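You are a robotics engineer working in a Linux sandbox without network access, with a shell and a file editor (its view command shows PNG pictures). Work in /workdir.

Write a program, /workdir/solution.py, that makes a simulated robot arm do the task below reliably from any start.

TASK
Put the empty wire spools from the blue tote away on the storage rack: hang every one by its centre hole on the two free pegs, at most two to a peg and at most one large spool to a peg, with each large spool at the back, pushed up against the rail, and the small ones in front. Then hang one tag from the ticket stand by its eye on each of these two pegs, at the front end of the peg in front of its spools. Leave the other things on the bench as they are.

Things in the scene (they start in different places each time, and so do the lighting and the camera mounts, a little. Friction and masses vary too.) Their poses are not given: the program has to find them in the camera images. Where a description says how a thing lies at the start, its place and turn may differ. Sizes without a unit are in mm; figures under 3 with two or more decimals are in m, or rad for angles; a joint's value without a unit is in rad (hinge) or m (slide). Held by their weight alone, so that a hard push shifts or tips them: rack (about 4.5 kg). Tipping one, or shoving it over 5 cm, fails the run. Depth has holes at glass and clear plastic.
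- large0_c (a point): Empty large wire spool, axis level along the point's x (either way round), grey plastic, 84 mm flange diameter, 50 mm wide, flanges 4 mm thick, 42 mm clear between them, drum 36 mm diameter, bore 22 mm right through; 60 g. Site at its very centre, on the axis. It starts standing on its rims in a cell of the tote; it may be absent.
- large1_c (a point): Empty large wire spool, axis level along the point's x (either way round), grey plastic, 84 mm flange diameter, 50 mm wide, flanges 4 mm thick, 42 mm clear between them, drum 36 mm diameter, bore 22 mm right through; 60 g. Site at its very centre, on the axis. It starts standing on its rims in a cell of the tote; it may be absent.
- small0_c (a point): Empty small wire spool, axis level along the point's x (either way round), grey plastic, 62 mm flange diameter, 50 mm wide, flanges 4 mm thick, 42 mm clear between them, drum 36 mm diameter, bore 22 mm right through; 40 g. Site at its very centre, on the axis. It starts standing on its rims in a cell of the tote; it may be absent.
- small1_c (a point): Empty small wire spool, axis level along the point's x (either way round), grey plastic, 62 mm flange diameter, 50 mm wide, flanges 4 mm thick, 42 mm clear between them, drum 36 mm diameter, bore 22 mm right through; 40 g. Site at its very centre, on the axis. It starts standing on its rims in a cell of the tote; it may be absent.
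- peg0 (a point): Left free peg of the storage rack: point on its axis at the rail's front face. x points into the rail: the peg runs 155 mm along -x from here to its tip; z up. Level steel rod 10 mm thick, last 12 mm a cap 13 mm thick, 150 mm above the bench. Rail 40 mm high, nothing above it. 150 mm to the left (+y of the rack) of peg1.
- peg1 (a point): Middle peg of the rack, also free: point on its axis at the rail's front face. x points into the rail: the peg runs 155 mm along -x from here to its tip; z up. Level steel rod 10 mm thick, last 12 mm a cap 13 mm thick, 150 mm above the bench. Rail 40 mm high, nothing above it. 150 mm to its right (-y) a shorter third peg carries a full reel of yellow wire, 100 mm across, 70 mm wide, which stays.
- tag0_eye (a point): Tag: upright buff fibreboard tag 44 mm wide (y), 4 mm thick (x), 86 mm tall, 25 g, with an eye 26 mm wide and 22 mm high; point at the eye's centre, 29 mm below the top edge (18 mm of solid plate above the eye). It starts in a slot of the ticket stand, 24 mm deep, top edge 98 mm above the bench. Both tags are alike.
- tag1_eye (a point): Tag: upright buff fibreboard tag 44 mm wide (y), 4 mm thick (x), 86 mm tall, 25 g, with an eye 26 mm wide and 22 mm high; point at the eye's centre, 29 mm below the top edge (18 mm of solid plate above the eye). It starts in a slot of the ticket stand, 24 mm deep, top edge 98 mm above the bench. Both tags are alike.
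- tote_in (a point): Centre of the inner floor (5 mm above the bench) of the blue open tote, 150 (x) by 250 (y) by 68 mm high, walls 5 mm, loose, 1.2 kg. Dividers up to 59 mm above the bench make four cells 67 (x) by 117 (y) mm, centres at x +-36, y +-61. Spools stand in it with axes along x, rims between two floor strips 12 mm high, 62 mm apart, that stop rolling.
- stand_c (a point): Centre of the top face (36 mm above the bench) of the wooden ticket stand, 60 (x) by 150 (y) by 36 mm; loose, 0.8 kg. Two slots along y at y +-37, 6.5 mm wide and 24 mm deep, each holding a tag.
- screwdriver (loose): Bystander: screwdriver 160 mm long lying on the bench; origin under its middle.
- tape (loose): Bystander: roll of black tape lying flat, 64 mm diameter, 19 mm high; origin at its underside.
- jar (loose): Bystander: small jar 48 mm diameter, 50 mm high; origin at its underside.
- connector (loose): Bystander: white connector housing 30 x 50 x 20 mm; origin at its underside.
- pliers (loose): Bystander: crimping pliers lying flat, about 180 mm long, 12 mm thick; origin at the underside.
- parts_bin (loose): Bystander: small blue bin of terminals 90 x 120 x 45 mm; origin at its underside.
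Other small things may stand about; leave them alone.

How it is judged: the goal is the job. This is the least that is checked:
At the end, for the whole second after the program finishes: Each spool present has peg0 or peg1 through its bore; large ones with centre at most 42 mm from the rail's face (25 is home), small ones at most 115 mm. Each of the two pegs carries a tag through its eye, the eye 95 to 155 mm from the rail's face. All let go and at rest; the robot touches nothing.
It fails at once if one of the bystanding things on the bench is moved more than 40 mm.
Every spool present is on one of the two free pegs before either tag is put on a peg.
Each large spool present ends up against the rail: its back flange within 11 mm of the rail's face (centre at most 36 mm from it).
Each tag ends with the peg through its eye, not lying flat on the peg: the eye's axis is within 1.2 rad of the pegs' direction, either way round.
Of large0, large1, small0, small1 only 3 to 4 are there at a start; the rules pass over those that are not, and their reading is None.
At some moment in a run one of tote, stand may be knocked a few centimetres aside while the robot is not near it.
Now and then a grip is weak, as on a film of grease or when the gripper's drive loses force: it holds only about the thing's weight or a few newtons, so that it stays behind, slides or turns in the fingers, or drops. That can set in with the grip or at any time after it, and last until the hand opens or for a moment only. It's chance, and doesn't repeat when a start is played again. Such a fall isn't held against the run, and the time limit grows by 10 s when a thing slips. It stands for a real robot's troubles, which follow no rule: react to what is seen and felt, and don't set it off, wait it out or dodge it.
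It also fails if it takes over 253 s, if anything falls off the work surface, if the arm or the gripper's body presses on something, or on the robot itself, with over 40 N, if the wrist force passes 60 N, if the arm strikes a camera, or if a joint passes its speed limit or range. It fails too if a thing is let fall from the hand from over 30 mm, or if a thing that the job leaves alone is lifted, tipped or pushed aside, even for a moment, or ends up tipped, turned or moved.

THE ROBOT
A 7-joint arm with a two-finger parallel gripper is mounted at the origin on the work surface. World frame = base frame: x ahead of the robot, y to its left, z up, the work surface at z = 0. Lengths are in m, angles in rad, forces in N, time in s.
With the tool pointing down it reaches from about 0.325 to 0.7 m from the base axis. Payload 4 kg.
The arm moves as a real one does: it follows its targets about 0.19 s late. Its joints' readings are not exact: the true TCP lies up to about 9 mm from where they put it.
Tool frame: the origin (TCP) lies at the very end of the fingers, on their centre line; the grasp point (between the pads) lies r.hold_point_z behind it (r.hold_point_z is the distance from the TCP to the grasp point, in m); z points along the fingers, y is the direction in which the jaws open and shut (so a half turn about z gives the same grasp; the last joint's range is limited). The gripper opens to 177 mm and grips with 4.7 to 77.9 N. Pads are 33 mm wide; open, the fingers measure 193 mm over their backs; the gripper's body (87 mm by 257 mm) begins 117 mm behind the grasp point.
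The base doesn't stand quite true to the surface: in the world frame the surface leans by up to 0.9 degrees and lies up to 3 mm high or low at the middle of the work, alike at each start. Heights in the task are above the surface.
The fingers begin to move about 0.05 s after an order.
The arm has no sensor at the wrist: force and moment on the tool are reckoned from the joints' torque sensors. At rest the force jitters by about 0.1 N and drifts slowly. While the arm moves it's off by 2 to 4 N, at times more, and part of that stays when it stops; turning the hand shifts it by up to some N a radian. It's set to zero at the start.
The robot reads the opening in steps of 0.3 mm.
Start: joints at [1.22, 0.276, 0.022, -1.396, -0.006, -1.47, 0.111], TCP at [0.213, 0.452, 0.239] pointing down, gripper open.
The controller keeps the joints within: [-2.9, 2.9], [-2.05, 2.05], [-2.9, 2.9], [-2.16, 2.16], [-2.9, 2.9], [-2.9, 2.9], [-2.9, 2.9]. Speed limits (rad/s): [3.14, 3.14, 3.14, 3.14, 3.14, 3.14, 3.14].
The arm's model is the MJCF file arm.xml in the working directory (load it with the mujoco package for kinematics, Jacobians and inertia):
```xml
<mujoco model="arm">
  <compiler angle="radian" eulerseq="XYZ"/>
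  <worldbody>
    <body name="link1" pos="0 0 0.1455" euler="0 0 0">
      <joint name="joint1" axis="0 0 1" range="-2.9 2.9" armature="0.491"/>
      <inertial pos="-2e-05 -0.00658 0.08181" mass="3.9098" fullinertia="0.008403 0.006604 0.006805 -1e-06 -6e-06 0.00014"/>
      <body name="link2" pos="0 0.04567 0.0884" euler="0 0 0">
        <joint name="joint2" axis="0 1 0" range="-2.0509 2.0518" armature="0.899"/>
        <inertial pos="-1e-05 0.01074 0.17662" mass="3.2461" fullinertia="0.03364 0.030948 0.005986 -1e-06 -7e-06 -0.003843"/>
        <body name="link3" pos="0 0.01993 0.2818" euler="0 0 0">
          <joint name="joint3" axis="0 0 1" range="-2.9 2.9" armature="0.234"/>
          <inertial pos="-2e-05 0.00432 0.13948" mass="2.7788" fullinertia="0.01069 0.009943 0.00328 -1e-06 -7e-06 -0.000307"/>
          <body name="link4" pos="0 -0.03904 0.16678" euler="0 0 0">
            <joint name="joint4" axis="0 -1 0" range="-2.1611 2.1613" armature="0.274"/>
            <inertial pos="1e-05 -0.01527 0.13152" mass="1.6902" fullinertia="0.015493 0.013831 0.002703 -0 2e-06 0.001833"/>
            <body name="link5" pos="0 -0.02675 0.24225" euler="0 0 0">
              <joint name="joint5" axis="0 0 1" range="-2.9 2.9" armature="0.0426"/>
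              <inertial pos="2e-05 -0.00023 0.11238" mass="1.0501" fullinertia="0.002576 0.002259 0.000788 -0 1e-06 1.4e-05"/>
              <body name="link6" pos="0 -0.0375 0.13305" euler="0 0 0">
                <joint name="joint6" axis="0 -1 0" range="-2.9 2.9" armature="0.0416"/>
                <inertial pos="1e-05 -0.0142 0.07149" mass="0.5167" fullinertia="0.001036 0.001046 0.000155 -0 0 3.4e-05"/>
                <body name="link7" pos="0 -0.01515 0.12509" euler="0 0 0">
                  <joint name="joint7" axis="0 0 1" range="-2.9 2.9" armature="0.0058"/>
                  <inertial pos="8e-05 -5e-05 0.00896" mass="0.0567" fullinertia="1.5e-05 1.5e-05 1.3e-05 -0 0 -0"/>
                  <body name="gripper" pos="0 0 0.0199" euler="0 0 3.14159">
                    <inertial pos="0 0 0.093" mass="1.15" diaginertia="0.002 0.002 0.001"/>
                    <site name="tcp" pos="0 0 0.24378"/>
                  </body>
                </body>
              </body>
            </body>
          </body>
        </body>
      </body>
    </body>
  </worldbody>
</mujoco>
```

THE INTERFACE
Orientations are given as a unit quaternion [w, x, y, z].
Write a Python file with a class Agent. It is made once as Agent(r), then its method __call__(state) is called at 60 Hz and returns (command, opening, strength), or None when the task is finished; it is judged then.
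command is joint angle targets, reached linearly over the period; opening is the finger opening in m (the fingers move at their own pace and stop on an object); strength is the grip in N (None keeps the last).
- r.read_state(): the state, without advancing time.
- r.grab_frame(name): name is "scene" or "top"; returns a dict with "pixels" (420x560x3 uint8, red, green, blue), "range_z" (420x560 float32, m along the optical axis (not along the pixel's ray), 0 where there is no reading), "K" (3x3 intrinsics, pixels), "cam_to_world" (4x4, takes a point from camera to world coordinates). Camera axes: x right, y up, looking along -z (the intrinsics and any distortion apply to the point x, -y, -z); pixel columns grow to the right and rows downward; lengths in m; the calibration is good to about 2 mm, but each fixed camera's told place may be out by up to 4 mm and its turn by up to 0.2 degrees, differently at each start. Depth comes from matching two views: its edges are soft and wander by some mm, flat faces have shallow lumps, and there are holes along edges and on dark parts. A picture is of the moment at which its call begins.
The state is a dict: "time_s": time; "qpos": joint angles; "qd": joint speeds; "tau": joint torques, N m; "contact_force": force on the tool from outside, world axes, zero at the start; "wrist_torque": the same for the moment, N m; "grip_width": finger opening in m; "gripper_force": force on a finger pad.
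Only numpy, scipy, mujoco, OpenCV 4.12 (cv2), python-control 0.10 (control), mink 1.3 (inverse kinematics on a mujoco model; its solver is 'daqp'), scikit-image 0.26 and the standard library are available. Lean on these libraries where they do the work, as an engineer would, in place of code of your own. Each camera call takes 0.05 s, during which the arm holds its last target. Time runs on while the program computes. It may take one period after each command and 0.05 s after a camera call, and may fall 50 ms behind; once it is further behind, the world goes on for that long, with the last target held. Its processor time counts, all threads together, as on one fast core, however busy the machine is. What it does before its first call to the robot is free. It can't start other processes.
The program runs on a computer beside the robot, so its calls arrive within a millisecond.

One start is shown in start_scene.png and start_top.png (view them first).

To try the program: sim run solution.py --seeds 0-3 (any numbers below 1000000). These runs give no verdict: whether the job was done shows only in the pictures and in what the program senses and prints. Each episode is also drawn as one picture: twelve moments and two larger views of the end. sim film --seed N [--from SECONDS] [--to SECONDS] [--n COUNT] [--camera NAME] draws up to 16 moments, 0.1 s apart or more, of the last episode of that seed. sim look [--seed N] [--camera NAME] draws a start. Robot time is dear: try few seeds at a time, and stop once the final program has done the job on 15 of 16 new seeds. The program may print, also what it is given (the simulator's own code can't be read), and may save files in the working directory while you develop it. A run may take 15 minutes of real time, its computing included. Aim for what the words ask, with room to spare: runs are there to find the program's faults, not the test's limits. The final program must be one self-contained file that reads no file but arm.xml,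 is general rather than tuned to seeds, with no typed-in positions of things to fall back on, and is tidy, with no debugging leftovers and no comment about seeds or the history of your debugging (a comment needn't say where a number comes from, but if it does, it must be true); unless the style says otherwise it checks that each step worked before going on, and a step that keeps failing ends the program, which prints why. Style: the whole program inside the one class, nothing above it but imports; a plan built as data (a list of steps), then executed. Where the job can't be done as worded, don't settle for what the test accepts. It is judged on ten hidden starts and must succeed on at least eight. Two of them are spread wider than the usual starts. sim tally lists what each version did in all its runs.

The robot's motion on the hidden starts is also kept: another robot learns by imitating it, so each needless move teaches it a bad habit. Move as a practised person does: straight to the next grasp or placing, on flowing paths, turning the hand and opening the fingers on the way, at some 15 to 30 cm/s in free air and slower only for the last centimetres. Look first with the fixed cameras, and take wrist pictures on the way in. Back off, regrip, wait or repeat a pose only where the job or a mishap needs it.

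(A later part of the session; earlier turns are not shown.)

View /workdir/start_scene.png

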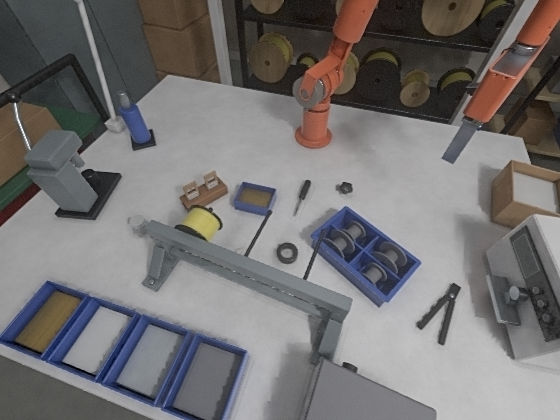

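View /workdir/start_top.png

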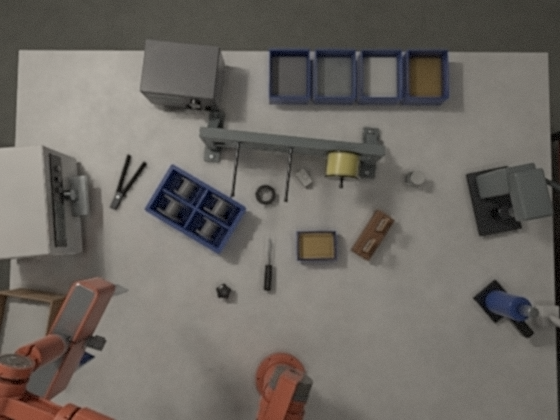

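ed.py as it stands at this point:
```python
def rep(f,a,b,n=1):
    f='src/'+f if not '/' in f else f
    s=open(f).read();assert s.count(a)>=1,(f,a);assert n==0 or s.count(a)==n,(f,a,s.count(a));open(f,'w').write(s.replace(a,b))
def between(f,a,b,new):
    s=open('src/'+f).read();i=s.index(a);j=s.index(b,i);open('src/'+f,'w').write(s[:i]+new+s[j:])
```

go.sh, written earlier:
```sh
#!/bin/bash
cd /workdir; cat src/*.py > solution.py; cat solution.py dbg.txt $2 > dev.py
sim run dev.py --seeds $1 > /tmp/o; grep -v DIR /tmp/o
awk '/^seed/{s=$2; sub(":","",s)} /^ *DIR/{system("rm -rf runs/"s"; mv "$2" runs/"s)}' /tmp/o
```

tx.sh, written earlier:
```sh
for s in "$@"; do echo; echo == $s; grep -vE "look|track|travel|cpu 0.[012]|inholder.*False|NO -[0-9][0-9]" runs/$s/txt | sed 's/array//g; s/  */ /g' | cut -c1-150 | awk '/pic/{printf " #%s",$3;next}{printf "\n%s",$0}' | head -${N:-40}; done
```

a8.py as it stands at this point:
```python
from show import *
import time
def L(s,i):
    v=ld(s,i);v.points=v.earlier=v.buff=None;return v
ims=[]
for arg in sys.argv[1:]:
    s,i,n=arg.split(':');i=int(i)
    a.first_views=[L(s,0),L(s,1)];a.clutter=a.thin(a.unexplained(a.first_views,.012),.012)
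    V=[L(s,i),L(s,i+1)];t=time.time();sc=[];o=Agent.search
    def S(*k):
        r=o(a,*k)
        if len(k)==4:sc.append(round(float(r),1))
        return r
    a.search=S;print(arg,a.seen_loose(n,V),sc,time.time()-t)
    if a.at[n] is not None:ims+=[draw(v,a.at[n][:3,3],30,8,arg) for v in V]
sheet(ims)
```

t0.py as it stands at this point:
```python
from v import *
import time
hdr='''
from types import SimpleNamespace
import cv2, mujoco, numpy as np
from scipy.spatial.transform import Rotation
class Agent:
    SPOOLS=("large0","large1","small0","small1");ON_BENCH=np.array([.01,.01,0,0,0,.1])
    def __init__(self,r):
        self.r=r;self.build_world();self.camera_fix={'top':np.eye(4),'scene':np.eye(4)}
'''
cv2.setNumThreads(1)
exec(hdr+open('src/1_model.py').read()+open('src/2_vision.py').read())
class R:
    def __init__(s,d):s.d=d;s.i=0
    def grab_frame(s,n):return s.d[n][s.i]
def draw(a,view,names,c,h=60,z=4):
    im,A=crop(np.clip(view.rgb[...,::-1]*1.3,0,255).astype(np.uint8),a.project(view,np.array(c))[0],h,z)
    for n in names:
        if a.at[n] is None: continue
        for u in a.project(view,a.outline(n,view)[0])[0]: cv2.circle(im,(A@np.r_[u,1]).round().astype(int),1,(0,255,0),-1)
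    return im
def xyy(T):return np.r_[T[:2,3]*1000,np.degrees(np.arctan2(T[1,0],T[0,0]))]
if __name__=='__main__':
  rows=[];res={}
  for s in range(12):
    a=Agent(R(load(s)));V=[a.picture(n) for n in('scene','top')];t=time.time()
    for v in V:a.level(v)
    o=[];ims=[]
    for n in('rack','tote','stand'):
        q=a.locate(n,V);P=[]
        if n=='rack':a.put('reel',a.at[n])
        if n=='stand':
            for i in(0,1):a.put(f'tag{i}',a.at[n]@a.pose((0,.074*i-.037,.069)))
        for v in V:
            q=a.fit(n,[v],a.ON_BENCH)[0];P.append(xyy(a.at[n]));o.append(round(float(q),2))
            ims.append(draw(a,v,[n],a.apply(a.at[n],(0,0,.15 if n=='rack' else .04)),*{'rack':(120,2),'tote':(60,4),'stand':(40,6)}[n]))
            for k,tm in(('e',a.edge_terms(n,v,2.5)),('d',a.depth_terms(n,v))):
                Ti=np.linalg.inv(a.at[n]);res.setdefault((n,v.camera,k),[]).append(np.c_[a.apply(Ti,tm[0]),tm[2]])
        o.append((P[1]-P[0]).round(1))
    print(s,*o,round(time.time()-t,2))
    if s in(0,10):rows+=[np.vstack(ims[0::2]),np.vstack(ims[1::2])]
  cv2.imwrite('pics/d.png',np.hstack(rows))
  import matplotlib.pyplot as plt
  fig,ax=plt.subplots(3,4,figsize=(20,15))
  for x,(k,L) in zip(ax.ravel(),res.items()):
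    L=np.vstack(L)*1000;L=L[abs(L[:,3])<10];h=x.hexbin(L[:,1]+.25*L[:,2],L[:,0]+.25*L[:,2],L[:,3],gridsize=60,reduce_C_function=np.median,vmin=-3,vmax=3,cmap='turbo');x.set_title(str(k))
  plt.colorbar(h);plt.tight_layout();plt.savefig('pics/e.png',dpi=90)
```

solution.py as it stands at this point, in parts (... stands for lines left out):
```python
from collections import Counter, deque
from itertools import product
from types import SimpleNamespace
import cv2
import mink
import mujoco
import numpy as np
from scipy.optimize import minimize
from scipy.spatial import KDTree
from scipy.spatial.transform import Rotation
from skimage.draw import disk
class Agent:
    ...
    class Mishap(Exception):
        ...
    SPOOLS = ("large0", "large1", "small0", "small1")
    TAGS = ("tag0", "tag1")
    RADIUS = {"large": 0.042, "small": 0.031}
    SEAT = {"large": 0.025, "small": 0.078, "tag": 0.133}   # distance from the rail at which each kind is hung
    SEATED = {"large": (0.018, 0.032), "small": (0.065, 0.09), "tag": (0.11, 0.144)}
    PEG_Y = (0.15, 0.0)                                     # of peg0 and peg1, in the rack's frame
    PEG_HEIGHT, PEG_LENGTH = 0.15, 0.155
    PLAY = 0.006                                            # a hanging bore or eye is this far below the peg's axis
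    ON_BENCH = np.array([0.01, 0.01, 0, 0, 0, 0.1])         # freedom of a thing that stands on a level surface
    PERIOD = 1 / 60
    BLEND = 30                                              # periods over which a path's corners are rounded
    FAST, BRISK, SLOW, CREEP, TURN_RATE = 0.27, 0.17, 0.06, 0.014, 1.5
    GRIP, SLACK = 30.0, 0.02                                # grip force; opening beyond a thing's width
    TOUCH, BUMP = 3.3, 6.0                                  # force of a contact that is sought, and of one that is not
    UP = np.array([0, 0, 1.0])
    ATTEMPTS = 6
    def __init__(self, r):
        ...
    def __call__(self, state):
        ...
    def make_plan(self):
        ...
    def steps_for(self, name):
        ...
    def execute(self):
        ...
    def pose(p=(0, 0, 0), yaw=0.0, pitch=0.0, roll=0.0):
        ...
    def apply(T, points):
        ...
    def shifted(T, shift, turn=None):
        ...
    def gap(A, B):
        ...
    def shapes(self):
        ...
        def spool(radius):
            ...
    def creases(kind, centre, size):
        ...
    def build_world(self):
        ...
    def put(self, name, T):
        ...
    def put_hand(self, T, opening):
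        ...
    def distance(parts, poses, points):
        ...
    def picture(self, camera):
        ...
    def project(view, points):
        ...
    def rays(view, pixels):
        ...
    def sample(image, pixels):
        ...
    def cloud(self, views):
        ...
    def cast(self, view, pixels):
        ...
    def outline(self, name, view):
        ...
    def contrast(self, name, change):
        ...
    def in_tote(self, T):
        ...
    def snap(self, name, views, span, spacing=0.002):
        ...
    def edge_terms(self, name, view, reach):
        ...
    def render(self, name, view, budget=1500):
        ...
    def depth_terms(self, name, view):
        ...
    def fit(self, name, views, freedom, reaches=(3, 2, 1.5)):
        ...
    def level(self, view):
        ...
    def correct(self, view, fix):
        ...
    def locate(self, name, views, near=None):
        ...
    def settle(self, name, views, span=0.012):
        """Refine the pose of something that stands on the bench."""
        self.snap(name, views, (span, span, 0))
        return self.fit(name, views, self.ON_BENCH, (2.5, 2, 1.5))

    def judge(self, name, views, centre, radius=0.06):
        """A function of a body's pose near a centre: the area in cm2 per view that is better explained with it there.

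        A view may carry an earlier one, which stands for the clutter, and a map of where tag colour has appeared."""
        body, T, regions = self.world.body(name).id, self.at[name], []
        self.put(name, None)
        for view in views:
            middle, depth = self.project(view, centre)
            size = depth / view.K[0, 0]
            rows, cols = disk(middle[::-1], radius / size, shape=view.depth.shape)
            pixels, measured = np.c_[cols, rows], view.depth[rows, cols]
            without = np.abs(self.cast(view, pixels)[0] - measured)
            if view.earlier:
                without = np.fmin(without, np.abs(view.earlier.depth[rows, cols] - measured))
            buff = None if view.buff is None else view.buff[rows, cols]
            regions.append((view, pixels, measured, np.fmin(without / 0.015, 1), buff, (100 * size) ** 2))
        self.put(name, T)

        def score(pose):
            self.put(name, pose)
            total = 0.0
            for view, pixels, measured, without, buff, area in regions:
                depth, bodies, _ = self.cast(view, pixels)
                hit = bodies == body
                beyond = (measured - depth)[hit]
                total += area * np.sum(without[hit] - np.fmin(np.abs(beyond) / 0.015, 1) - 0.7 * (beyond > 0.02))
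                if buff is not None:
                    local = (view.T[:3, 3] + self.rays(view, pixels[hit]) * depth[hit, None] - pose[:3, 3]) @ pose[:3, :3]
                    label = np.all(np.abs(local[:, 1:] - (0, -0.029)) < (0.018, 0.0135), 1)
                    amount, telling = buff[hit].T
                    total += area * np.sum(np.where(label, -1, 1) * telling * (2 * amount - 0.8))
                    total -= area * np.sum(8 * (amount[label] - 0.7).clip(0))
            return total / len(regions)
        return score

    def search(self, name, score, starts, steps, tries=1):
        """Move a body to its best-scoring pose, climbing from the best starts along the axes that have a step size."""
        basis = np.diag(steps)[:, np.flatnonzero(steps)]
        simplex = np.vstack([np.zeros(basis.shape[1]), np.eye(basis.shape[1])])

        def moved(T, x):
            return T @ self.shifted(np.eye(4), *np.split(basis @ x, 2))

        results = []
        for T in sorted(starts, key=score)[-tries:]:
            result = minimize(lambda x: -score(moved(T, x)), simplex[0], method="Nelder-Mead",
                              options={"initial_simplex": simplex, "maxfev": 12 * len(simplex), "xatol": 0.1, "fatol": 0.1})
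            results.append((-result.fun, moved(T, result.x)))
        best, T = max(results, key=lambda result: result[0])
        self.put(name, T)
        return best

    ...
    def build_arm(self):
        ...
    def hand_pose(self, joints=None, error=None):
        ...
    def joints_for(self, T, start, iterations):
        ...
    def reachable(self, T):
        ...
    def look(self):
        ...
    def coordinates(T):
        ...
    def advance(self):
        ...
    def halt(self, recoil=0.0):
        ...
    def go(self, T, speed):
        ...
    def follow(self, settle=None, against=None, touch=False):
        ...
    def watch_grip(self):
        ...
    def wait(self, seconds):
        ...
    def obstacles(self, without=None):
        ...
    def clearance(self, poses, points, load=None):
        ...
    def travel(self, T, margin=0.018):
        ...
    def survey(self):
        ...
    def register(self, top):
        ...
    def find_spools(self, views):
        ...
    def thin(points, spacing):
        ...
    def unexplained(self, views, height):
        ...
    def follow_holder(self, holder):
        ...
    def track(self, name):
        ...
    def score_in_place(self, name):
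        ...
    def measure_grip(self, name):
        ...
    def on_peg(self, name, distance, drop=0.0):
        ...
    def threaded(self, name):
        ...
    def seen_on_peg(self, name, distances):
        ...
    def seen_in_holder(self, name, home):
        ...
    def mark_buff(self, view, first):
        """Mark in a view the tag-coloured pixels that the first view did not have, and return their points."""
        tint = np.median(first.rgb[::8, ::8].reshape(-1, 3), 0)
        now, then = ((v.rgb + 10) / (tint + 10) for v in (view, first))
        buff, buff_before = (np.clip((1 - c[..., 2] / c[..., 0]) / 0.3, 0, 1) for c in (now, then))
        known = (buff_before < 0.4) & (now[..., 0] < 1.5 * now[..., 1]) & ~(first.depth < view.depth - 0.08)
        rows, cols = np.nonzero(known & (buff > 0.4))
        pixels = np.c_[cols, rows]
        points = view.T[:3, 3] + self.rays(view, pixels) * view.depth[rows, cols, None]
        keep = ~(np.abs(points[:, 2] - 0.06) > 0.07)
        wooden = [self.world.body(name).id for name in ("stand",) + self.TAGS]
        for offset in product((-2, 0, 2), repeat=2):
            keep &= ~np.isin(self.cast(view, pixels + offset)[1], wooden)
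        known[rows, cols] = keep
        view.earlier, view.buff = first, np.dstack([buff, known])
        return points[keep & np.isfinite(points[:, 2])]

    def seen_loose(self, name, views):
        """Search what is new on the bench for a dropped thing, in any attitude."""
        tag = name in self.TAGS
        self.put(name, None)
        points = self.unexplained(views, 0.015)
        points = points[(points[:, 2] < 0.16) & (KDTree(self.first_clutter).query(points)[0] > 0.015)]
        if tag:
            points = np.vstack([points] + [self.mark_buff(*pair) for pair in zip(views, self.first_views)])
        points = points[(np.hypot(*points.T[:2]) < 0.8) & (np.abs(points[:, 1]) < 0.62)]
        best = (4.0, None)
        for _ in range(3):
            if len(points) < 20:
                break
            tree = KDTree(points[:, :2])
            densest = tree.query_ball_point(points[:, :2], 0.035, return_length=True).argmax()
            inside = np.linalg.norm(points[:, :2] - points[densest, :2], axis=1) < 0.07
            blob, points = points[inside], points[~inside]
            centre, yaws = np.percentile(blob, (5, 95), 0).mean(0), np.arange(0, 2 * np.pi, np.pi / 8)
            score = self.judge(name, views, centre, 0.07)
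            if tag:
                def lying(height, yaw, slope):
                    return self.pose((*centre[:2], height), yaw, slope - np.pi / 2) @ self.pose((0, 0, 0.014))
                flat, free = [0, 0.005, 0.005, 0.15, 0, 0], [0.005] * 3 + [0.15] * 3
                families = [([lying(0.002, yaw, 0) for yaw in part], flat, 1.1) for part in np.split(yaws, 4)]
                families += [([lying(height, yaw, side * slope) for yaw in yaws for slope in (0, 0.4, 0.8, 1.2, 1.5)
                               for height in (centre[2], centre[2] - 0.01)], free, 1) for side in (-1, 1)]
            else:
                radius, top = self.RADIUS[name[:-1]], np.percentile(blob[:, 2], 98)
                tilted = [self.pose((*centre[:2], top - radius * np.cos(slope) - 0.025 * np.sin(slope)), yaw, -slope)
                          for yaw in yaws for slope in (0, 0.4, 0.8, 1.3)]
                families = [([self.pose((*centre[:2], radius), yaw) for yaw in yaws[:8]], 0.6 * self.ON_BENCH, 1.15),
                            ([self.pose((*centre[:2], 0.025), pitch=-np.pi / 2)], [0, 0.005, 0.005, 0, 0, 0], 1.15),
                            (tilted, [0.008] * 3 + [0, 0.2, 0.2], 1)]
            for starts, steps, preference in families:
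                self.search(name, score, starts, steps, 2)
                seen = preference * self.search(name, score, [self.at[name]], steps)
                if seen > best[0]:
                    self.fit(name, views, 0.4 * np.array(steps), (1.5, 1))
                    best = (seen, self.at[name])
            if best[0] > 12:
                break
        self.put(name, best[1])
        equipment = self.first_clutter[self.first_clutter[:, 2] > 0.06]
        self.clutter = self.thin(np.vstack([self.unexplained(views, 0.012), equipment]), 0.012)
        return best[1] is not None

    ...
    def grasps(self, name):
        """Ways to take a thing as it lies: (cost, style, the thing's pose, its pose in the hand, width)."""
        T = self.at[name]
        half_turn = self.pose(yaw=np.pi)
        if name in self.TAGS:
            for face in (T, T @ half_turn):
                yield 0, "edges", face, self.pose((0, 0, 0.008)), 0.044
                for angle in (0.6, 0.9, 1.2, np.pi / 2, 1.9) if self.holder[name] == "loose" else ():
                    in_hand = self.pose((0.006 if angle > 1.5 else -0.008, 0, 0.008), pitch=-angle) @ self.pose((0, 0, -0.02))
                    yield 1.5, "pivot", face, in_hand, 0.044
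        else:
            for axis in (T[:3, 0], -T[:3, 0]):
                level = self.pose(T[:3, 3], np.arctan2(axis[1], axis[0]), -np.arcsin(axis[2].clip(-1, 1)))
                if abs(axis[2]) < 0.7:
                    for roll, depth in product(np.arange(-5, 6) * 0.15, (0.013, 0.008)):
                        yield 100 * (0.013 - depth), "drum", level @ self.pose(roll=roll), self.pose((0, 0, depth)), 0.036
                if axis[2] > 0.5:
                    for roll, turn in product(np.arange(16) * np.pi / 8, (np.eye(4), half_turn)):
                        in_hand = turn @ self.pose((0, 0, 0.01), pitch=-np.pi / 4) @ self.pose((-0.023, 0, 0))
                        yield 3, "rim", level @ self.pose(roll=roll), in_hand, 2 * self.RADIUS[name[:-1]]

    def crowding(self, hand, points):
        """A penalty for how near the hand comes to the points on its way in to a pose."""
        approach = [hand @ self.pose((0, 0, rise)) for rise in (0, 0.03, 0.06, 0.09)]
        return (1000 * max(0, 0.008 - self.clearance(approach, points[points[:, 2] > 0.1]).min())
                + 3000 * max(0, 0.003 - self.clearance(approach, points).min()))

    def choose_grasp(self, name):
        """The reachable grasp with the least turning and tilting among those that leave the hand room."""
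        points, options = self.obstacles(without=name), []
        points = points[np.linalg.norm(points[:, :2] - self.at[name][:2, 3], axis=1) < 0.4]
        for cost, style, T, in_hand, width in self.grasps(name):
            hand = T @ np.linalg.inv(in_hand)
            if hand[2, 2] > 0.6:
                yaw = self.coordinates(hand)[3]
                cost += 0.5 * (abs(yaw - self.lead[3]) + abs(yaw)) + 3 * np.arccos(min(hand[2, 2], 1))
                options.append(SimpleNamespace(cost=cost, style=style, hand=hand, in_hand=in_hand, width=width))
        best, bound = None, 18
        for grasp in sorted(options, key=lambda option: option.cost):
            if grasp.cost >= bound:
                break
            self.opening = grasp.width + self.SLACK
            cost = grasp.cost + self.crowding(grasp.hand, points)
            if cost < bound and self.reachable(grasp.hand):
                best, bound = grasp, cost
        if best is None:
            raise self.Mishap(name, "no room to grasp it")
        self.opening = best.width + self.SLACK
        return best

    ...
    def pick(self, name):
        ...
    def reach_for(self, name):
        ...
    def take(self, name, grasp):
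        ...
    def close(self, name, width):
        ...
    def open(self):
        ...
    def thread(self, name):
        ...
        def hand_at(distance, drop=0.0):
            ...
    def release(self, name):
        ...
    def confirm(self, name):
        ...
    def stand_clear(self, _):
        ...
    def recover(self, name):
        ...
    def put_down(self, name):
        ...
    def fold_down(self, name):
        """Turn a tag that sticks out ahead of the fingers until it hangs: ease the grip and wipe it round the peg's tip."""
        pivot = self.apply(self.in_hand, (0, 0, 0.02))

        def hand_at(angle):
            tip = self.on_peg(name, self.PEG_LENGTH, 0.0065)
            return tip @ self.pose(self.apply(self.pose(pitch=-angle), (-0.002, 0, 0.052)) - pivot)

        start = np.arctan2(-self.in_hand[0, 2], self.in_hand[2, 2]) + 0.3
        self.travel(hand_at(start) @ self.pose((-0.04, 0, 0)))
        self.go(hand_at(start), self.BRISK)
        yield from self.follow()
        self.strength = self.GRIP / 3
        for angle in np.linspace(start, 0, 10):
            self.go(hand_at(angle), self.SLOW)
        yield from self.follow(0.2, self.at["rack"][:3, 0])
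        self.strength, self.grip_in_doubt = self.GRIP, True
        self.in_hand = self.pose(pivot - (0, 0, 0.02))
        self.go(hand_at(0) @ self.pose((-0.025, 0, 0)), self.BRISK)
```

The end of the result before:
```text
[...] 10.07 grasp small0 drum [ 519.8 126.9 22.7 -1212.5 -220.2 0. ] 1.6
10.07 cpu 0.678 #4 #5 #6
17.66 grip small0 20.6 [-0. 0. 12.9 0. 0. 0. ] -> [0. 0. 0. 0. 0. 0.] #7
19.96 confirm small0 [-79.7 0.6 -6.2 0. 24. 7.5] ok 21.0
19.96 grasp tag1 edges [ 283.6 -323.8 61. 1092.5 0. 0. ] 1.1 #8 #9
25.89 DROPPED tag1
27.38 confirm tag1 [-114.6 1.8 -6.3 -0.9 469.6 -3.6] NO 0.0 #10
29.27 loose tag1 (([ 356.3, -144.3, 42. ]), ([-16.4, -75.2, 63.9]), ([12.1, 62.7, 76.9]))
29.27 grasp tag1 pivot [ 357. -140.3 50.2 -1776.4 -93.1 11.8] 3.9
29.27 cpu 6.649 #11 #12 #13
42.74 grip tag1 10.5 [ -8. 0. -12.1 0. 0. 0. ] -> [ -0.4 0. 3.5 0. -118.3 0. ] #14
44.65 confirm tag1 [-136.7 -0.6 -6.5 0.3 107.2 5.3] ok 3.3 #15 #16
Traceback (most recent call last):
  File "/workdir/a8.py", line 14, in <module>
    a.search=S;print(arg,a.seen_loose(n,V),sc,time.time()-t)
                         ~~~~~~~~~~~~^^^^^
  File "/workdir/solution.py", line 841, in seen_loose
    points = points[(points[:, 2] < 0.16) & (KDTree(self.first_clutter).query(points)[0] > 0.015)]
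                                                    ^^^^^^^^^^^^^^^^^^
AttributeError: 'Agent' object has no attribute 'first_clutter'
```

```bash
cd /workdir; python - <<'E'
from ed import *
rep('./dbg.txt',"def halt(s):\n        s.p('halt'); Base.halt(s)","def halt(s,*a):\n        s.p('halt'); Base.halt(s,*a)")
rep('./a8.py',"a.clutter=","a.clutter=a.first_clutter=")
rep('4_task.py',"best[0] > 12","best[0] > 8")
f='5_act.py'
between(f,"                    for roll, turn in product(np.arange(16)","    def crowding",'''                    for roll, lean, turn in product(np.arange(32) * np.pi / 16, (0.6, 0.8, 1.05), (np.eye(4), half_turn)):
                        in_hand = turn @ self.pose((0, 0, 0.008), pitch=lean - np.pi / 2) @ self.pose((-0.023, 0, 0))
                        yield 6 - 4 * lean, "rim", level @ self.pose(roll=roll), in_hand, 2 * self.RADIUS[name[:-1]]

''')
between(f,"            self.opening = grasp.width + self.SLACK\n","        return best\n",'''            for slack, penalty in ((self.SLACK, 0), (self.SLACK / 2, 3)):
                self.opening = grasp.width + slack
                if grasp.cost + penalty < bound:
                    cost = grasp.cost + penalty + self.crowding(grasp.hand, points)
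                    if cost < bound and self.reachable(grasp.hand):
                        best, bound, grasp.opening = grasp, cost, self.opening
        if best is None:
            raise self.Mishap(name, "no room to grasp it")
        self.opening = best.opening
''')
rep(f,"yield 6 - 4 * lean,","yield 3 + 4 * abs(lean - 0.8),")
E
cat src/*.py > solution.py; python a8.py k1:15:tag1 k2:15:tag0 k3:19:tag0 k5:15:tag0 k6:12:tag1 6:11:tag1
cat >> a8.py <<'E'
a.holder[n]='loose';a.lead=a.coordinates(a.at['hand']);t=time.time();g=a.choose_grasp(n);print(g.style,a.coordinates(g.hand),g.opening,g.cost,a.crowding(g.hand,a.obstacles(n)),time.time()-t)
E
python a8.py 4:4:small0;python a8.py k1:15:tag1;python a8.py k5:15:tag0;python a8.py k3:19:tag0
```

```text
k1:15:tag1 True [10.4, 3.4, 10.4, 10.6, 21.3, 21.2] 1.4977376461029053
k2:15:tag0 True [5.1, 5.2, 12.9, 12.9, 13.0, 13.0] 1.4722728729248047
k3:19:tag0 True [7.0, 8.6, 12.7, 7.7, 25.7, 23.3] 1.429049015045166
k5:15:tag0 True [0.0, 0.0, 0.0, 0.0, 2.6, 7.8, -8.4, -8.6, 0.0, -9.1, -2.7, -3.0, 0.0, 0.0, 0.0, 0.0, -3.0, -0.5] 3.8976359367370605
k6:12:tag1 True [-8.6, 0.0, -8.2, -8.5, 5.7, 10.3] 1.4315240383148193
6:11:tag1 True [-8.7, 0.0, -9.3, -9.6, 5.3, 9.2] 1.310905933380127
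4:4:small0 True [7.3, 9.2, 22.9] 0.860278844833374
rim [ 0.4507  0.3383  0.053   0.6571  0.627  -0.3864] 0.082 6.859307603860174 2.037715321406722 0.16823697090148926
k1:15:tag1 True [10.4, 3.4, 10.4, 10.6, 21.3, 21.2] 1.534947156906128
k5:15:tag0 True [0.0, 0.0, 0.0, 0.0, 2.6, 7.8, -8.4, -8.6, 0.0, -9.1, -2.7, -3.0, 0.0, 0.0, 0.0, 0.0, -3.0, -0.5] 3.5541951656341553
edges [ 0.4834 -0.3218  0.0839  0.1716  0.0195  0.0234] 0.064 0.35341237478380605 0 0.005165576934814453
k3:19:tag0 True [7.0, 8.6, 12.7, 7.7, 25.7, 23.3] 1.3939299583435059
pivot [ 0.4194 -0.0386  0.0158  0.7251  0.0912  0.0052] 0.064 2.79023084808271 13.591716919094324 0.013539314270019531
Traceback (most recent call last):
  File "/workdir/a8.py", line 17, in <module>
    a.holder[n]='loose';a.lead=a.coordinates(a.at['hand']);t=time.time();g=a.choose_grasp(n);print(g.style,a.coordinates(g.hand),g.opening,g.cost,a.crowding(g.hand,a.obstacles(n)),time.time()-t)
                                                                           ~~~~~~~~~~~~~~^^^
  File "/workdir/solution.py", line 932, in choose_grasp
    raise self.Mishap(name, "no room to grasp it")
solution.Agent.Mishap: ('tag1', 'no room to grasp it')
```

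```bash
cd /workdir; cat >> a8.py <<'E'
c=a.at[n][:3,3];sheet(ims+[draw(v,c,30,8) for v in a.first_views]+[crop(col(v.buff[...,k],0,1),a.project(v,c)[0],30,8)[0] for k in(0,1) for v in V if v.buff is not None]);print(a.at[n])
E
python a8.py k3:19:tag0
```

View /workdir/pics/d.png

```text
k3:19:tag0 True [7.0, 8.6, 12.7, 7.7, 25.7, 23.3] 1.4196858406066895
pivot [ 0.4194 -0.0386  0.0158  0.7251  0.0912  0.0052] 0.064 2.79023084808271 13.591716919094324 0.013395547866821289
[[ 0.3368 -0.6629 -0.6687  0.4274]
 [ 0.292   0.7487 -0.5951 -0.0315]
 [ 0.8951  0.0052  0.4457  0.0156]
 [ 0.      0.      0.      1.    ]]
```

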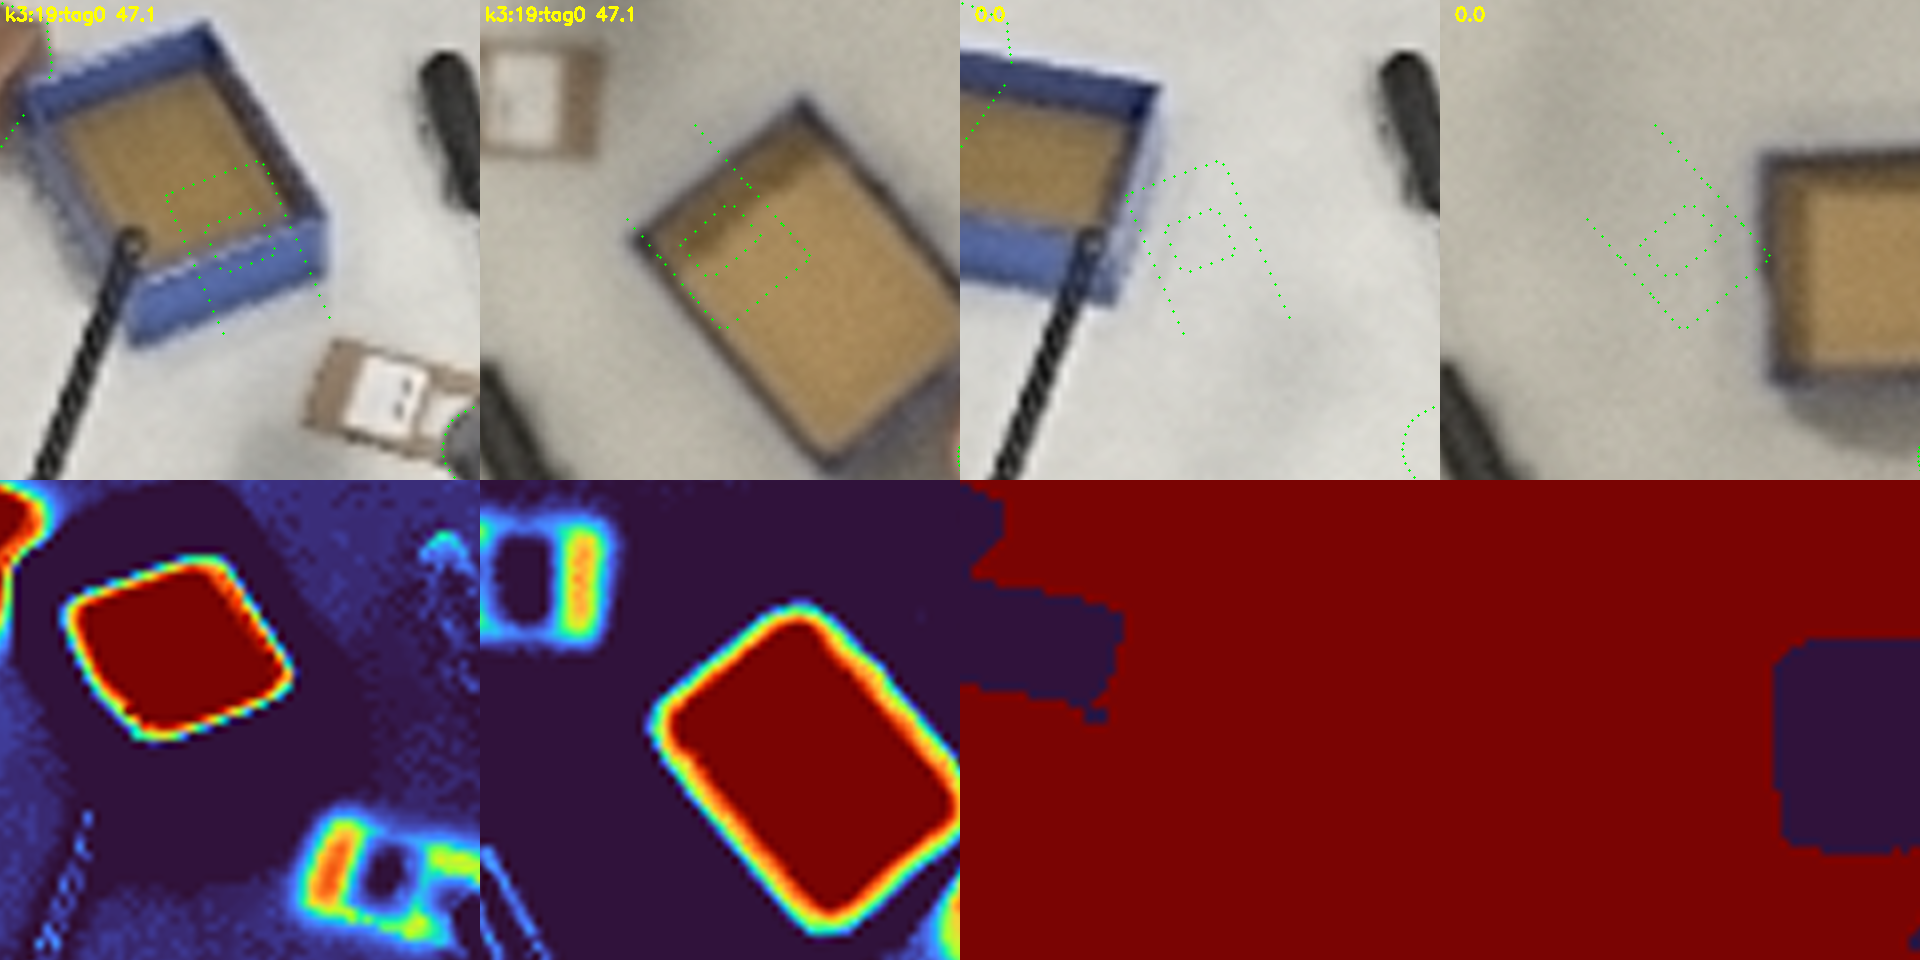

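```bash
cd /workdir; python - <<'E'
from ed import *
rep('2_vision.py',"            return total / len(regions)\n","            sunk = max(0, -0.002 - self.apply(pose, self.sparse[name])[:, 2].min())\n            return total / len(regions) - 2000 * sunk\n")
f='4_task.py'
rep(f,"        rows, cols = np.nonzero(known & (buff > 0.4))\n","""        too_wide = cv2.dilate(cv2.erode(np.uint8(known & (buff > 0.7)), np.ones((11, 11))), np.ones((29, 29))) > 0
        known &= ~too_wide
        rows, cols = np.nonzero(known & (buff > 0.4))
""")
rep(f,"view.earlier, view.buff = first,","view.earlier, view.buff = np.where(too_wide, view.depth, first.depth),")
rep('2_vision.py',"if view.earlier:","if view.earlier is not None:");rep('2_vision.py',"view.earlier.depth[","view.earlier[");rep('2_vision.py',"an earlier one, which stands","earlier depth, which stands")
f='5_act.py'
between(f,"                for angle in (0.6, 0.9","        else:\n            for axis",'''                for angle, along in product((0.6, 0.9, 1.2, np.pi / 2, 1.9), (0.02, 0.01, 0.0)):
                    in_hand = self.pose((0.006 if angle > 1.5 else -0.008, 0, 0.008), pitch=-angle)
                    if self.holder[name] == "loose":
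                        yield 4.5 - 150 * along, "pivot", face, in_hand @ self.pose((0, 0, -along)), 0.044
''')
rep(f,"        pivot = self.apply(self.in_hand, (0, 0, 0.02))\n",'''        spine = np.arange(-0.057, 0.029, 0.001)
        x, _, z = self.apply(self.in_hand, spine[:, None] * self.UP).T
        along = np.average(spine, weights=1e-6 + ((np.abs(x) < 0.0165) & (z > -0.001)))
        pivot = self.apply(self.in_hand, along * self.UP)
''')
rep(f,"(-0.002, 0, 0.052)","(0, 0, along + 0.032)");rep(f,"pivot - (0, 0, 0.02)","pivot - along * self.UP")
E
cat src/*.py > solution.py; for k in k3:19:tag0 k1:15:tag1 k6:12:tag1; do python a8.py $k | head -2; done
./go.sh 1-5 drop.txt | grep -v drawn; bash tx.sh 1 2 3 4 5
```

```text
k3:19:tag0 True [0.5, 0.0, 0.0, -5.7, -11.2, -13.3, 0.0, -6.4, 0.0, 0.0, -0.2, -0.7, 2.9, 2.9, 10.6, 10.6, 10.8, 10.8] 4.181067228317261
pivot [ 0.4813  0.091  -0.0036 -1.6099  0.3292  0.    ] 0.064 5.306548989122007 0 0.016053199768066406
k1:15:tag1 True [-0.4, -0.8, -0.5, -0.4, 8.4, 8.4] 1.6644291877746582
k6:12:tag1 True [-8.6, 0.0, -8.2, -8.5, 4.7, 10.1] 1.425546646118164
pivot [ 0.3556 -0.1409  0.049  -1.7471 -0.1442  0.0104] 0.064 4.063956559836998 0 0.008233070373535156
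seed 1: ran (92.05 s, 14.58 s of it while the program computed)
  peaks (forces smoothed over 0.04 s; joint_speed as a share of its limit): {'wrist_N': 6.37, 'joint_speed': 0.53}
  printed:
    7.6 s: large1: slipped out of the fingers; trying again
    40.1 s: tag1: slipped out of the fingers; trying again
    57.0 s: tag1: turned too far in the fingers; trying again
    59.1 s: tag1: slipped out of the fingers; trying again
    74.7 s: tag1: turned too far in the fingers; trying again
    76.3 s: tag1: slipped out of the fingers; trying again
    Giving up after 6 attempts: tag1: cannot be found
seed 2: ran (92.09 s, 6.99 s of it while the program computed)
  peaks (forces smoothed over 0.04 s; joint_speed as a share of its limit): {'wrist_N': 9.15, 'joint_speed': 0.76}
  printed:
    6.3 s: large0: slipped out of the fingers; trying again
    38.4 s: tag0: slipped out of the fingers; trying again
    52.6 s: tag0: slipped out of the fingers; trying again
    67.8 s: tag0: turned too far in the fingers; trying again
    70.1 s: tag0: slipped out of the fingers; trying again
    84.9 s: tag0: turned too far in the fingers; trying again
    All spools and both tags are seen hanging on their pegs.
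seed 3: ran (79.64 s, 7.81 s of it while the program computed)
  peaks (forces smoothed over 0.04 s; joint_speed as a share of its limit): {'wrist_N': 10.07, 'joint_speed': 0.77}
  printed:
    6.6 s: small0: slipped out of the fingers; trying again
    37.3 s: tag0: slipped out of the fingers; trying again
    53.0 s: tag0: slipped out of the fingers; trying again
    69.8 s: tag0: turned too far in the fingers; trying again
    72.6 s: tag0: turned too far in the fingers; trying again
    All spools and both tags are seen hanging on their pegs.
seed 4: ran (56.8 s, 4.23 s of it while the program computed)
  peaks (forces smoothed over 0.04 s; joint_speed as a share of its limit): {'wrist_N': 6.16, 'joint_speed': 0.76}
  printed:
    6.0 s: small0: slipped out of the fingers; trying again
    39.3 s: tag1: slipped out of the fingers; trying again
    All spools and both tags are seen hanging on their pegs.
seed 5: ran (61.41 s, 5.58 s of it while the program computed)
  peaks (forces smoothed over 0.04 s; joint_speed as a share of its limit): {'wrist_N': 8.43, 'joint_speed': 0.74}
  printed:
    6.4 s: small0: slipped out of the fingers; trying again
    38.4 s: tag0: slipped out of the fingers; trying again
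    All spools and both tags are seen hanging on their pegs.
5 run

== 1

0.00 halt
0.00 grasp large1 drum [496.7 317.8 34. 264.5 0. 0. ] 0.6
0.00 cpu 1.042 #0 #1 #2
7.40 DROPPED large1 #3
10.94 loose large1 (([423.6, 280.9, 87.3]), ([28.2, 4.3, 95.8]), ([-95.9, 0. , 28.3]))
10.94 grasp large1 rim [ 432.1 279.6 102. -361. -352.5 -169.8] 5.2
10.94 cpu 1.096 #4 #5 #6
20.17 halt #7
23.68 loose large1 (([283.5, 317.1, 42. ]), ([-42.1, 90.7, 0. ]), ([ 0., 0., 100.]))
23.68 grasp large1 drum [ 283.5 317.1 29. -1136. 0. 0. ] 1.1
23.68 cpu 0.819 #8 #9 #10
31.39 grip large1 33.3 [-0. 0. 12.9 0. 0. 0. ] -> [0. 0. 0. 0. 0. 0.] #11
34.14 halt
34.36 confirm large1 [-23.7 -2.4 -6.6 0. -1.9 23.7] ok 16.5
34.36 grasp tag1 edges [ 362.9 -384.6 61. 1227.5 0. 0. ] 1.2 #12 #13
39.98 DROPPED tag1
41.42 confirm tag1 [-158.2 -7.1 -6. 3.8 668.6 11. ] NO -1.4 #14
43.50 loose tag1 (([ 451.3, -227.2, 2. ]), ([ -0., -0., 100.]), ([73.8, 67.5, 0. ]))
43.50 grasp tag1 pivot [ 470.5 -209.6 -6. -2400.8 0. 0. ] 4.2
43.50 cpu 1.829 #15 #16 #17
50.88 halt
57.01 grip tag1 13.1 [ 6.8 0. -18.9 0. 0. 0. ] -> [ 2.5 0. -5.1 0. -426.3 0. ] #18
60.02 confirm tag1 [-158.2 -5.9 -6.7 6.4 668.3 18.2] NO -1.1 #19
62.10 loose tag1 (([ 500.8, -167.7, 2. ]), ([ -0., 0., 100.]), ([ 50.1, -86.5, 0. ]))
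62.10 grasp tag1 pivot [ 503.8 -172.9 -6. 2095.8 -0. -0. ] 6.3
62.10 cpu 1.737 #20 #21 #22
69.33 halt
74.66 grip tag1 12.5 [ 0.1 0. -5.7 0. 0. 0. ] -> [ -6.4 0. -10. 0. -504.1 0. ] #23
77.22 confirm tag1 [-156.5 4.8 -6.7 -3.5 675.7 -9.8] NO -1.3 #24
79.44 loose tag1 False
79.44 cpu 5.014 #25 #26
85.29 loose tag1 False
85.29 cpu 5.971 #27 #28
== 2

0.00 halt
0.00 grasp large0 drum [ 460.5 397.8 34. -218.1 0. 0. ] 0.8
0.00 cpu 0.898 #0 #1 #2
6.18 DROPPED large0 #3
9.74 loose large0 (([316.4, 155.6, 25. ]), ([ 0., 0., 100.]), ([-100., 0., 0.]))
9.74 grasp large0 rim [ 311.1 157.8 42.4 -392.7 800. 0. ] 5.7
9.74 cpu 0.622 #4 #5 #6
18.03 halt #7
21.98 loose large0 (([296.9, 310. , 42. ]), ([-72.8, 68.5, 0. ]), ([ 0., 0., 100.]))
21.98 grasp large0 drum [ 296.9 310. 29. -755.2 0. 0. ] 0.8
21.98 cpu 0.697 #8 #9 #10
28.80 grip large0 34.7 [ 0.1 0. 12.9 0. 0. 0. ] -> [0. 0. 0. 0. 0. 0.] #11
31.58 halt
31.80 confirm large0 [-25.1 0.2 -5.7 -0. 0.1 -3.8] ok 17.2
31.80 grasp tag0 edges [ 381. -362.4 61. 450.3 0. 0. ] 0.5 #12 #13
38.24 DROPPED tag0
39.64 confirm tag0 [-107.8 -5.7 -5.5 1.2 599. 4. ] NO -2.8 #14
41.59 loose tag0 (([ 481.5, -193.3, 2. ]), ([ -0., -0., 100.]), ([96.3, 26.8, 0. ]))
41.59 grasp tag0 pivot [ 508.8 -185.7 -3.6 -2870.2 329.2 0. ] 5.0
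41.59 cpu 1.772 #15 #16 #17
48.25 halt
53.68 confirm tag0 [-106.6 -7.1 -6.6 -1.8 603. -5.7] NO -2.7 #18
55.77 loose tag0 (([475.5, 138.5, 2. ]), ([ -0., -0., 100.]), ([-85.3, 52.1, 0. ]))
55.77 grasp tag0 pivot [ 453.3 152. -6. -548.3 -0. 0. ] 1.8
55.77 cpu 2.006 #19 #20 #21
63.06 halt
67.84 grip tag0 11.9 [ 6.8 0. -18.4 0. 0. 0. ] -> [ 2.4 0. -4.8 0. -455.1 0. ] #22
71.12 confirm tag0 [-105.4 -14.4 -6.7 9.7 587.2 31.1] NO -2.5 #23
73.25 loose tag0 (([467.9, 49. , 2. ]), ([ 0., 0., 100.]), ([-28.9, -95.7, 0. ]))
73.25 grasp tag0 pivot [ 463.2 33.6 -6. 1277.1 0. 0. ] 4.5
73.25 cpu 1.948 #24 #25 #26
79.70 halt
84.88 grip tag0 11.7 [ 2.3 0. -14.1 0. 0. 0. ] -> [ -1. 0. -8.5 0. -506.4 0. ] #27
87.68 grip tag0 12.2 [-11.5 0. -25.8 0. 0. 0. ] -> [ 5.1 0. 0. 0. -244.1 0. ] #28
89.58 confirm tag0 [-135.8 -0.8 -6.2 0.4 120.3 6.6] ok 6.3 #29 #30
== 3

0.00 halt
0.00 grasp small0 drum [ 505.4 437.9 23. -463.6 0. 0. ] 1.0
0.00 cpu 0.902 #0 #1 #2
6.42 DROPPED small0 #3
9.93 loose small0 (([492. , 259.9, 78.2]), ([-79. , -25.9, 55.6]), ([51.6, 20.9, 83. ]))
9.93 grasp small0 rim [ 474.9 255.5 83.2 178.8 -169.6 165.2] 4.2
9.93 cpu 1.039 #4 #5 #6
18.69 halt #7
22.59 loose small0 (([441.6, 186.4, 31. ]), ([-75.4, 65.7, 0. ]), ([ 0., 0., 100.]))
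22.59 grasp small0 drum [ 441.6 186.4 18. -717.1 0. 0. ] 0.5
22.59 cpu 0.678 #8 #9 #10
29.41 grip small0 19.3 [ 0. 0. 12.9 0. 0. 0. ] -> [ 0. 0. -3.2 0. 0. 0. ] #11
31.74 confirm small0 [-80. 1.2 -7.1 -0. 4.7 -6.2] ok 19.8
31.74 grasp tag0 edges [ 453.3 -191.3 61. 1412.4 0. 0. ] 1.4 #12 #13
37.12 DROPPED tag0
38.56 confirm tag0 [-116.1 0.1 -6.7 0.5 547.3 1.9] NO -0.0 #14
40.71 loose tag0 (([475.7, 76. , 2. ]), ([ -0., -0., 100.]), ([-7.2, 99.7, 0. ]))
40.71 grasp tag0 pivot [ 475. 84.8 0.7 -1499.1 -670.8 0. ] 4.7
40.71 cpu 4.653 #15 #16 #17
48.99 halt
53.92 confirm tag0 [-109.2 0.4 -6.1 0.6 272.6 4.7] NO -0.2 #18
56.16 loose tag0 (([496.8, 43.8, 2. ]), ([ -0., 0., 100.]), ([ -8.4, -99.6, 0. ]))
56.16 grasp tag0 pivot [ 494.6 17.9 -6. 1486.2 -0. -0. ] 3.3
56.16 cpu 2.878 #19 #20 #21
64.34 halt
69.76 grip tag0 11.7 [ 7.2 0. -16.3 0. 0. 0. ] -> [ 3.5 0. -4.7 0. -495.7 0. ] #22
72.57 grip tag0 10.9 [ -1.4 0. -24.1 0. 0. 0. ] -> [ 6.9 0. 0. 0. -308.7 0. ] #23
75.23 grip tag0 11.4 [ -2.5 0. -25.3 0. 0. 0. ] -> [ 6. 0. 2. 0. -184.3 0. ] #24
77.12 confirm tag0 [-136.8 -0.2 -6.2 0.3 157.3 3.2] ok 2.9 #25 #26
== 4

0.00 halt
0.00 grasp small0 drum [448.9 349. 23. 721.6 0. 0. ] 0.6
0.00 cpu 0.912 #0 #1 #2
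5.80 DROPPED small0 #3
9.28 loose small0 (([457.1, 337.6, 37.3]), ([-18.5, 24.7, 95.1]), ([ 67.3, -67.3, 30.6]))
9.28 grasp small0 rim [ 451. 338.4 53.1 616.2 627.1 -383.7] 6.8
9.28 cpu 1.15 #4 #5 #6
19.16 halt #7
23.21 loose small0 (([329.1, 465.1, 31. ]), ([100., 2., 0.]), ([ 0., 0., 100.]))
23.21 grasp small0 drum [329.1 465.1 18. 20.2 0. 0. ] 0.1
23.21 cpu 0.644 #8 #9 #10
31.79 grip small0 16.7 [-0. 0. 12.9 0. 0. 0. ] -> [0. 0. 0. 0. 0. 0.] #11
33.88 grip small0 14.3 [-0. 0. 12.9 0. 0. 0. ] -> [ 0. 0. -1.6 0. 0. 0. ] #12
34.21 confirm small0 [-79.4 0.2 -6.6 0. 7.9 -9.4] ok 13.0
34.21 grasp tag1 edges [ 360.9 -302.8 61. -621.8 0. 0. ] 0.6 #13 #14
39.16 DROPPED tag1
40.59 confirm tag1 [-109.7 -6. -6.2 -0.5 367.7 -2.7] NO -0.3 #15
42.59 loose tag1 (([ 324.8, -198.7, 34.7]), ([ 54. , -24.6, 80.5]), ([-73.6, 32.7, 59.3]))
42.59 grasp tag1 pivot [ 325. -198.8 33. -421.2 -36.3 4.5] 3.9
42.59 cpu 1.784 #16 #17 #18
52.21 grip tag1 9.6 [-6.6 0. -1.4 0. 0. 0. ] -> [ -5.7 0. 0. 0. -193.1 0. ] #19
54.28 confirm tag1 [-135.3 0.7 -6.4 0.1 153.4 1.7] ok 2.0 #20 #21
== 5

0.00 halt
0.00 grasp small0 drum [ 497. 321.7 23. -515.2 0. 0. ] 1.1
0.00 cpu 0.954 #0 #1 #2
6.20 DROPPED small0 #3
9.73 loose small0 (([464.5, 246.4, 65.6]), ([63.8, 33. , 69.5]), ([-64.4, -26.6, 71.7]))
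9.73 grasp small0 rim [ 479.9 251.9 73.9 207.3 -36.2 -278.8] 4.4
9.73 cpu 1.121 #4 #5 #6
18.69 halt #7
22.71 loose small0 (([358.2, 333.3, 31. ]), ([71.5, 69.9, 0. ]), ([ 0., 0., 100.]))
22.71 grasp small0 drum [358.2 333.3 18. 774.1 0. 0. ] 0.8
22.71 cpu 0.864 #8 #9 #10
30.10 grip small0 20.9 [-0.1 0. 12.9 0. 0. 0. ] -> [0. 0. 0. 0. 0. 0.] #11
32.40 confirm small0 [-79.2 -0.2 -6.2 0. 19.9 -6.9] ok 19.5
32.40 grasp tag0 edges [ 474.5 -365.3 61. 253.4 0. 0. ] 0.3 #12 #13
38.20 DROPPED tag0
39.47 confirm tag0 [-116.5 -0.7 -7.2 -3. 511.8 -11. ] NO 0.0 #14
41.62 loose tag0 (([ 556.2, -314.4, 2. ]), ([ -0., 0., 100.]), ([99.7, 7.4, 0. ]))
41.62 grasp tag0 pivot [ 584.4 -312.3 -3.6 -3067.6 329.2 0. ] 5.8
41.62 cpu 3.949 #15 #16 #17
50.92 halt
52.08 cpu 0.494
55.67 halt
56.80 grip tag0 1.2 [ 11.9 0. -19.5 0. 0. 0. ] -> [ -7.6 0. -4.5 0. 226.1 0. ] #18
58.89 confirm tag0 [-129.1 -4.3 -5.6 0. -105.3 -0.1] ok 3.1 #19 #20
Traceback (most recent call last):
  File "/workdir/a8.py", line 17, in <module>
    a.holder[n]='loose';a.lead=a.coordinates(a.at['hand']);t=time.time();g=a.choose_grasp(n);print(g.style,a.coordinates(g.hand),g.opening,g.cost,a.crowding(g.hand,a.obstacles(n)),time.time()-t)
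                                                                           ~~~~~~~~~~~~~~^^^
  File "/workdir/solution.py", line 936, in choose_grasp
    raise self.Mishap(name, "no room to grasp it")
solution.Agent.Mishap: ('tag1', 'no room to grasp it')
```

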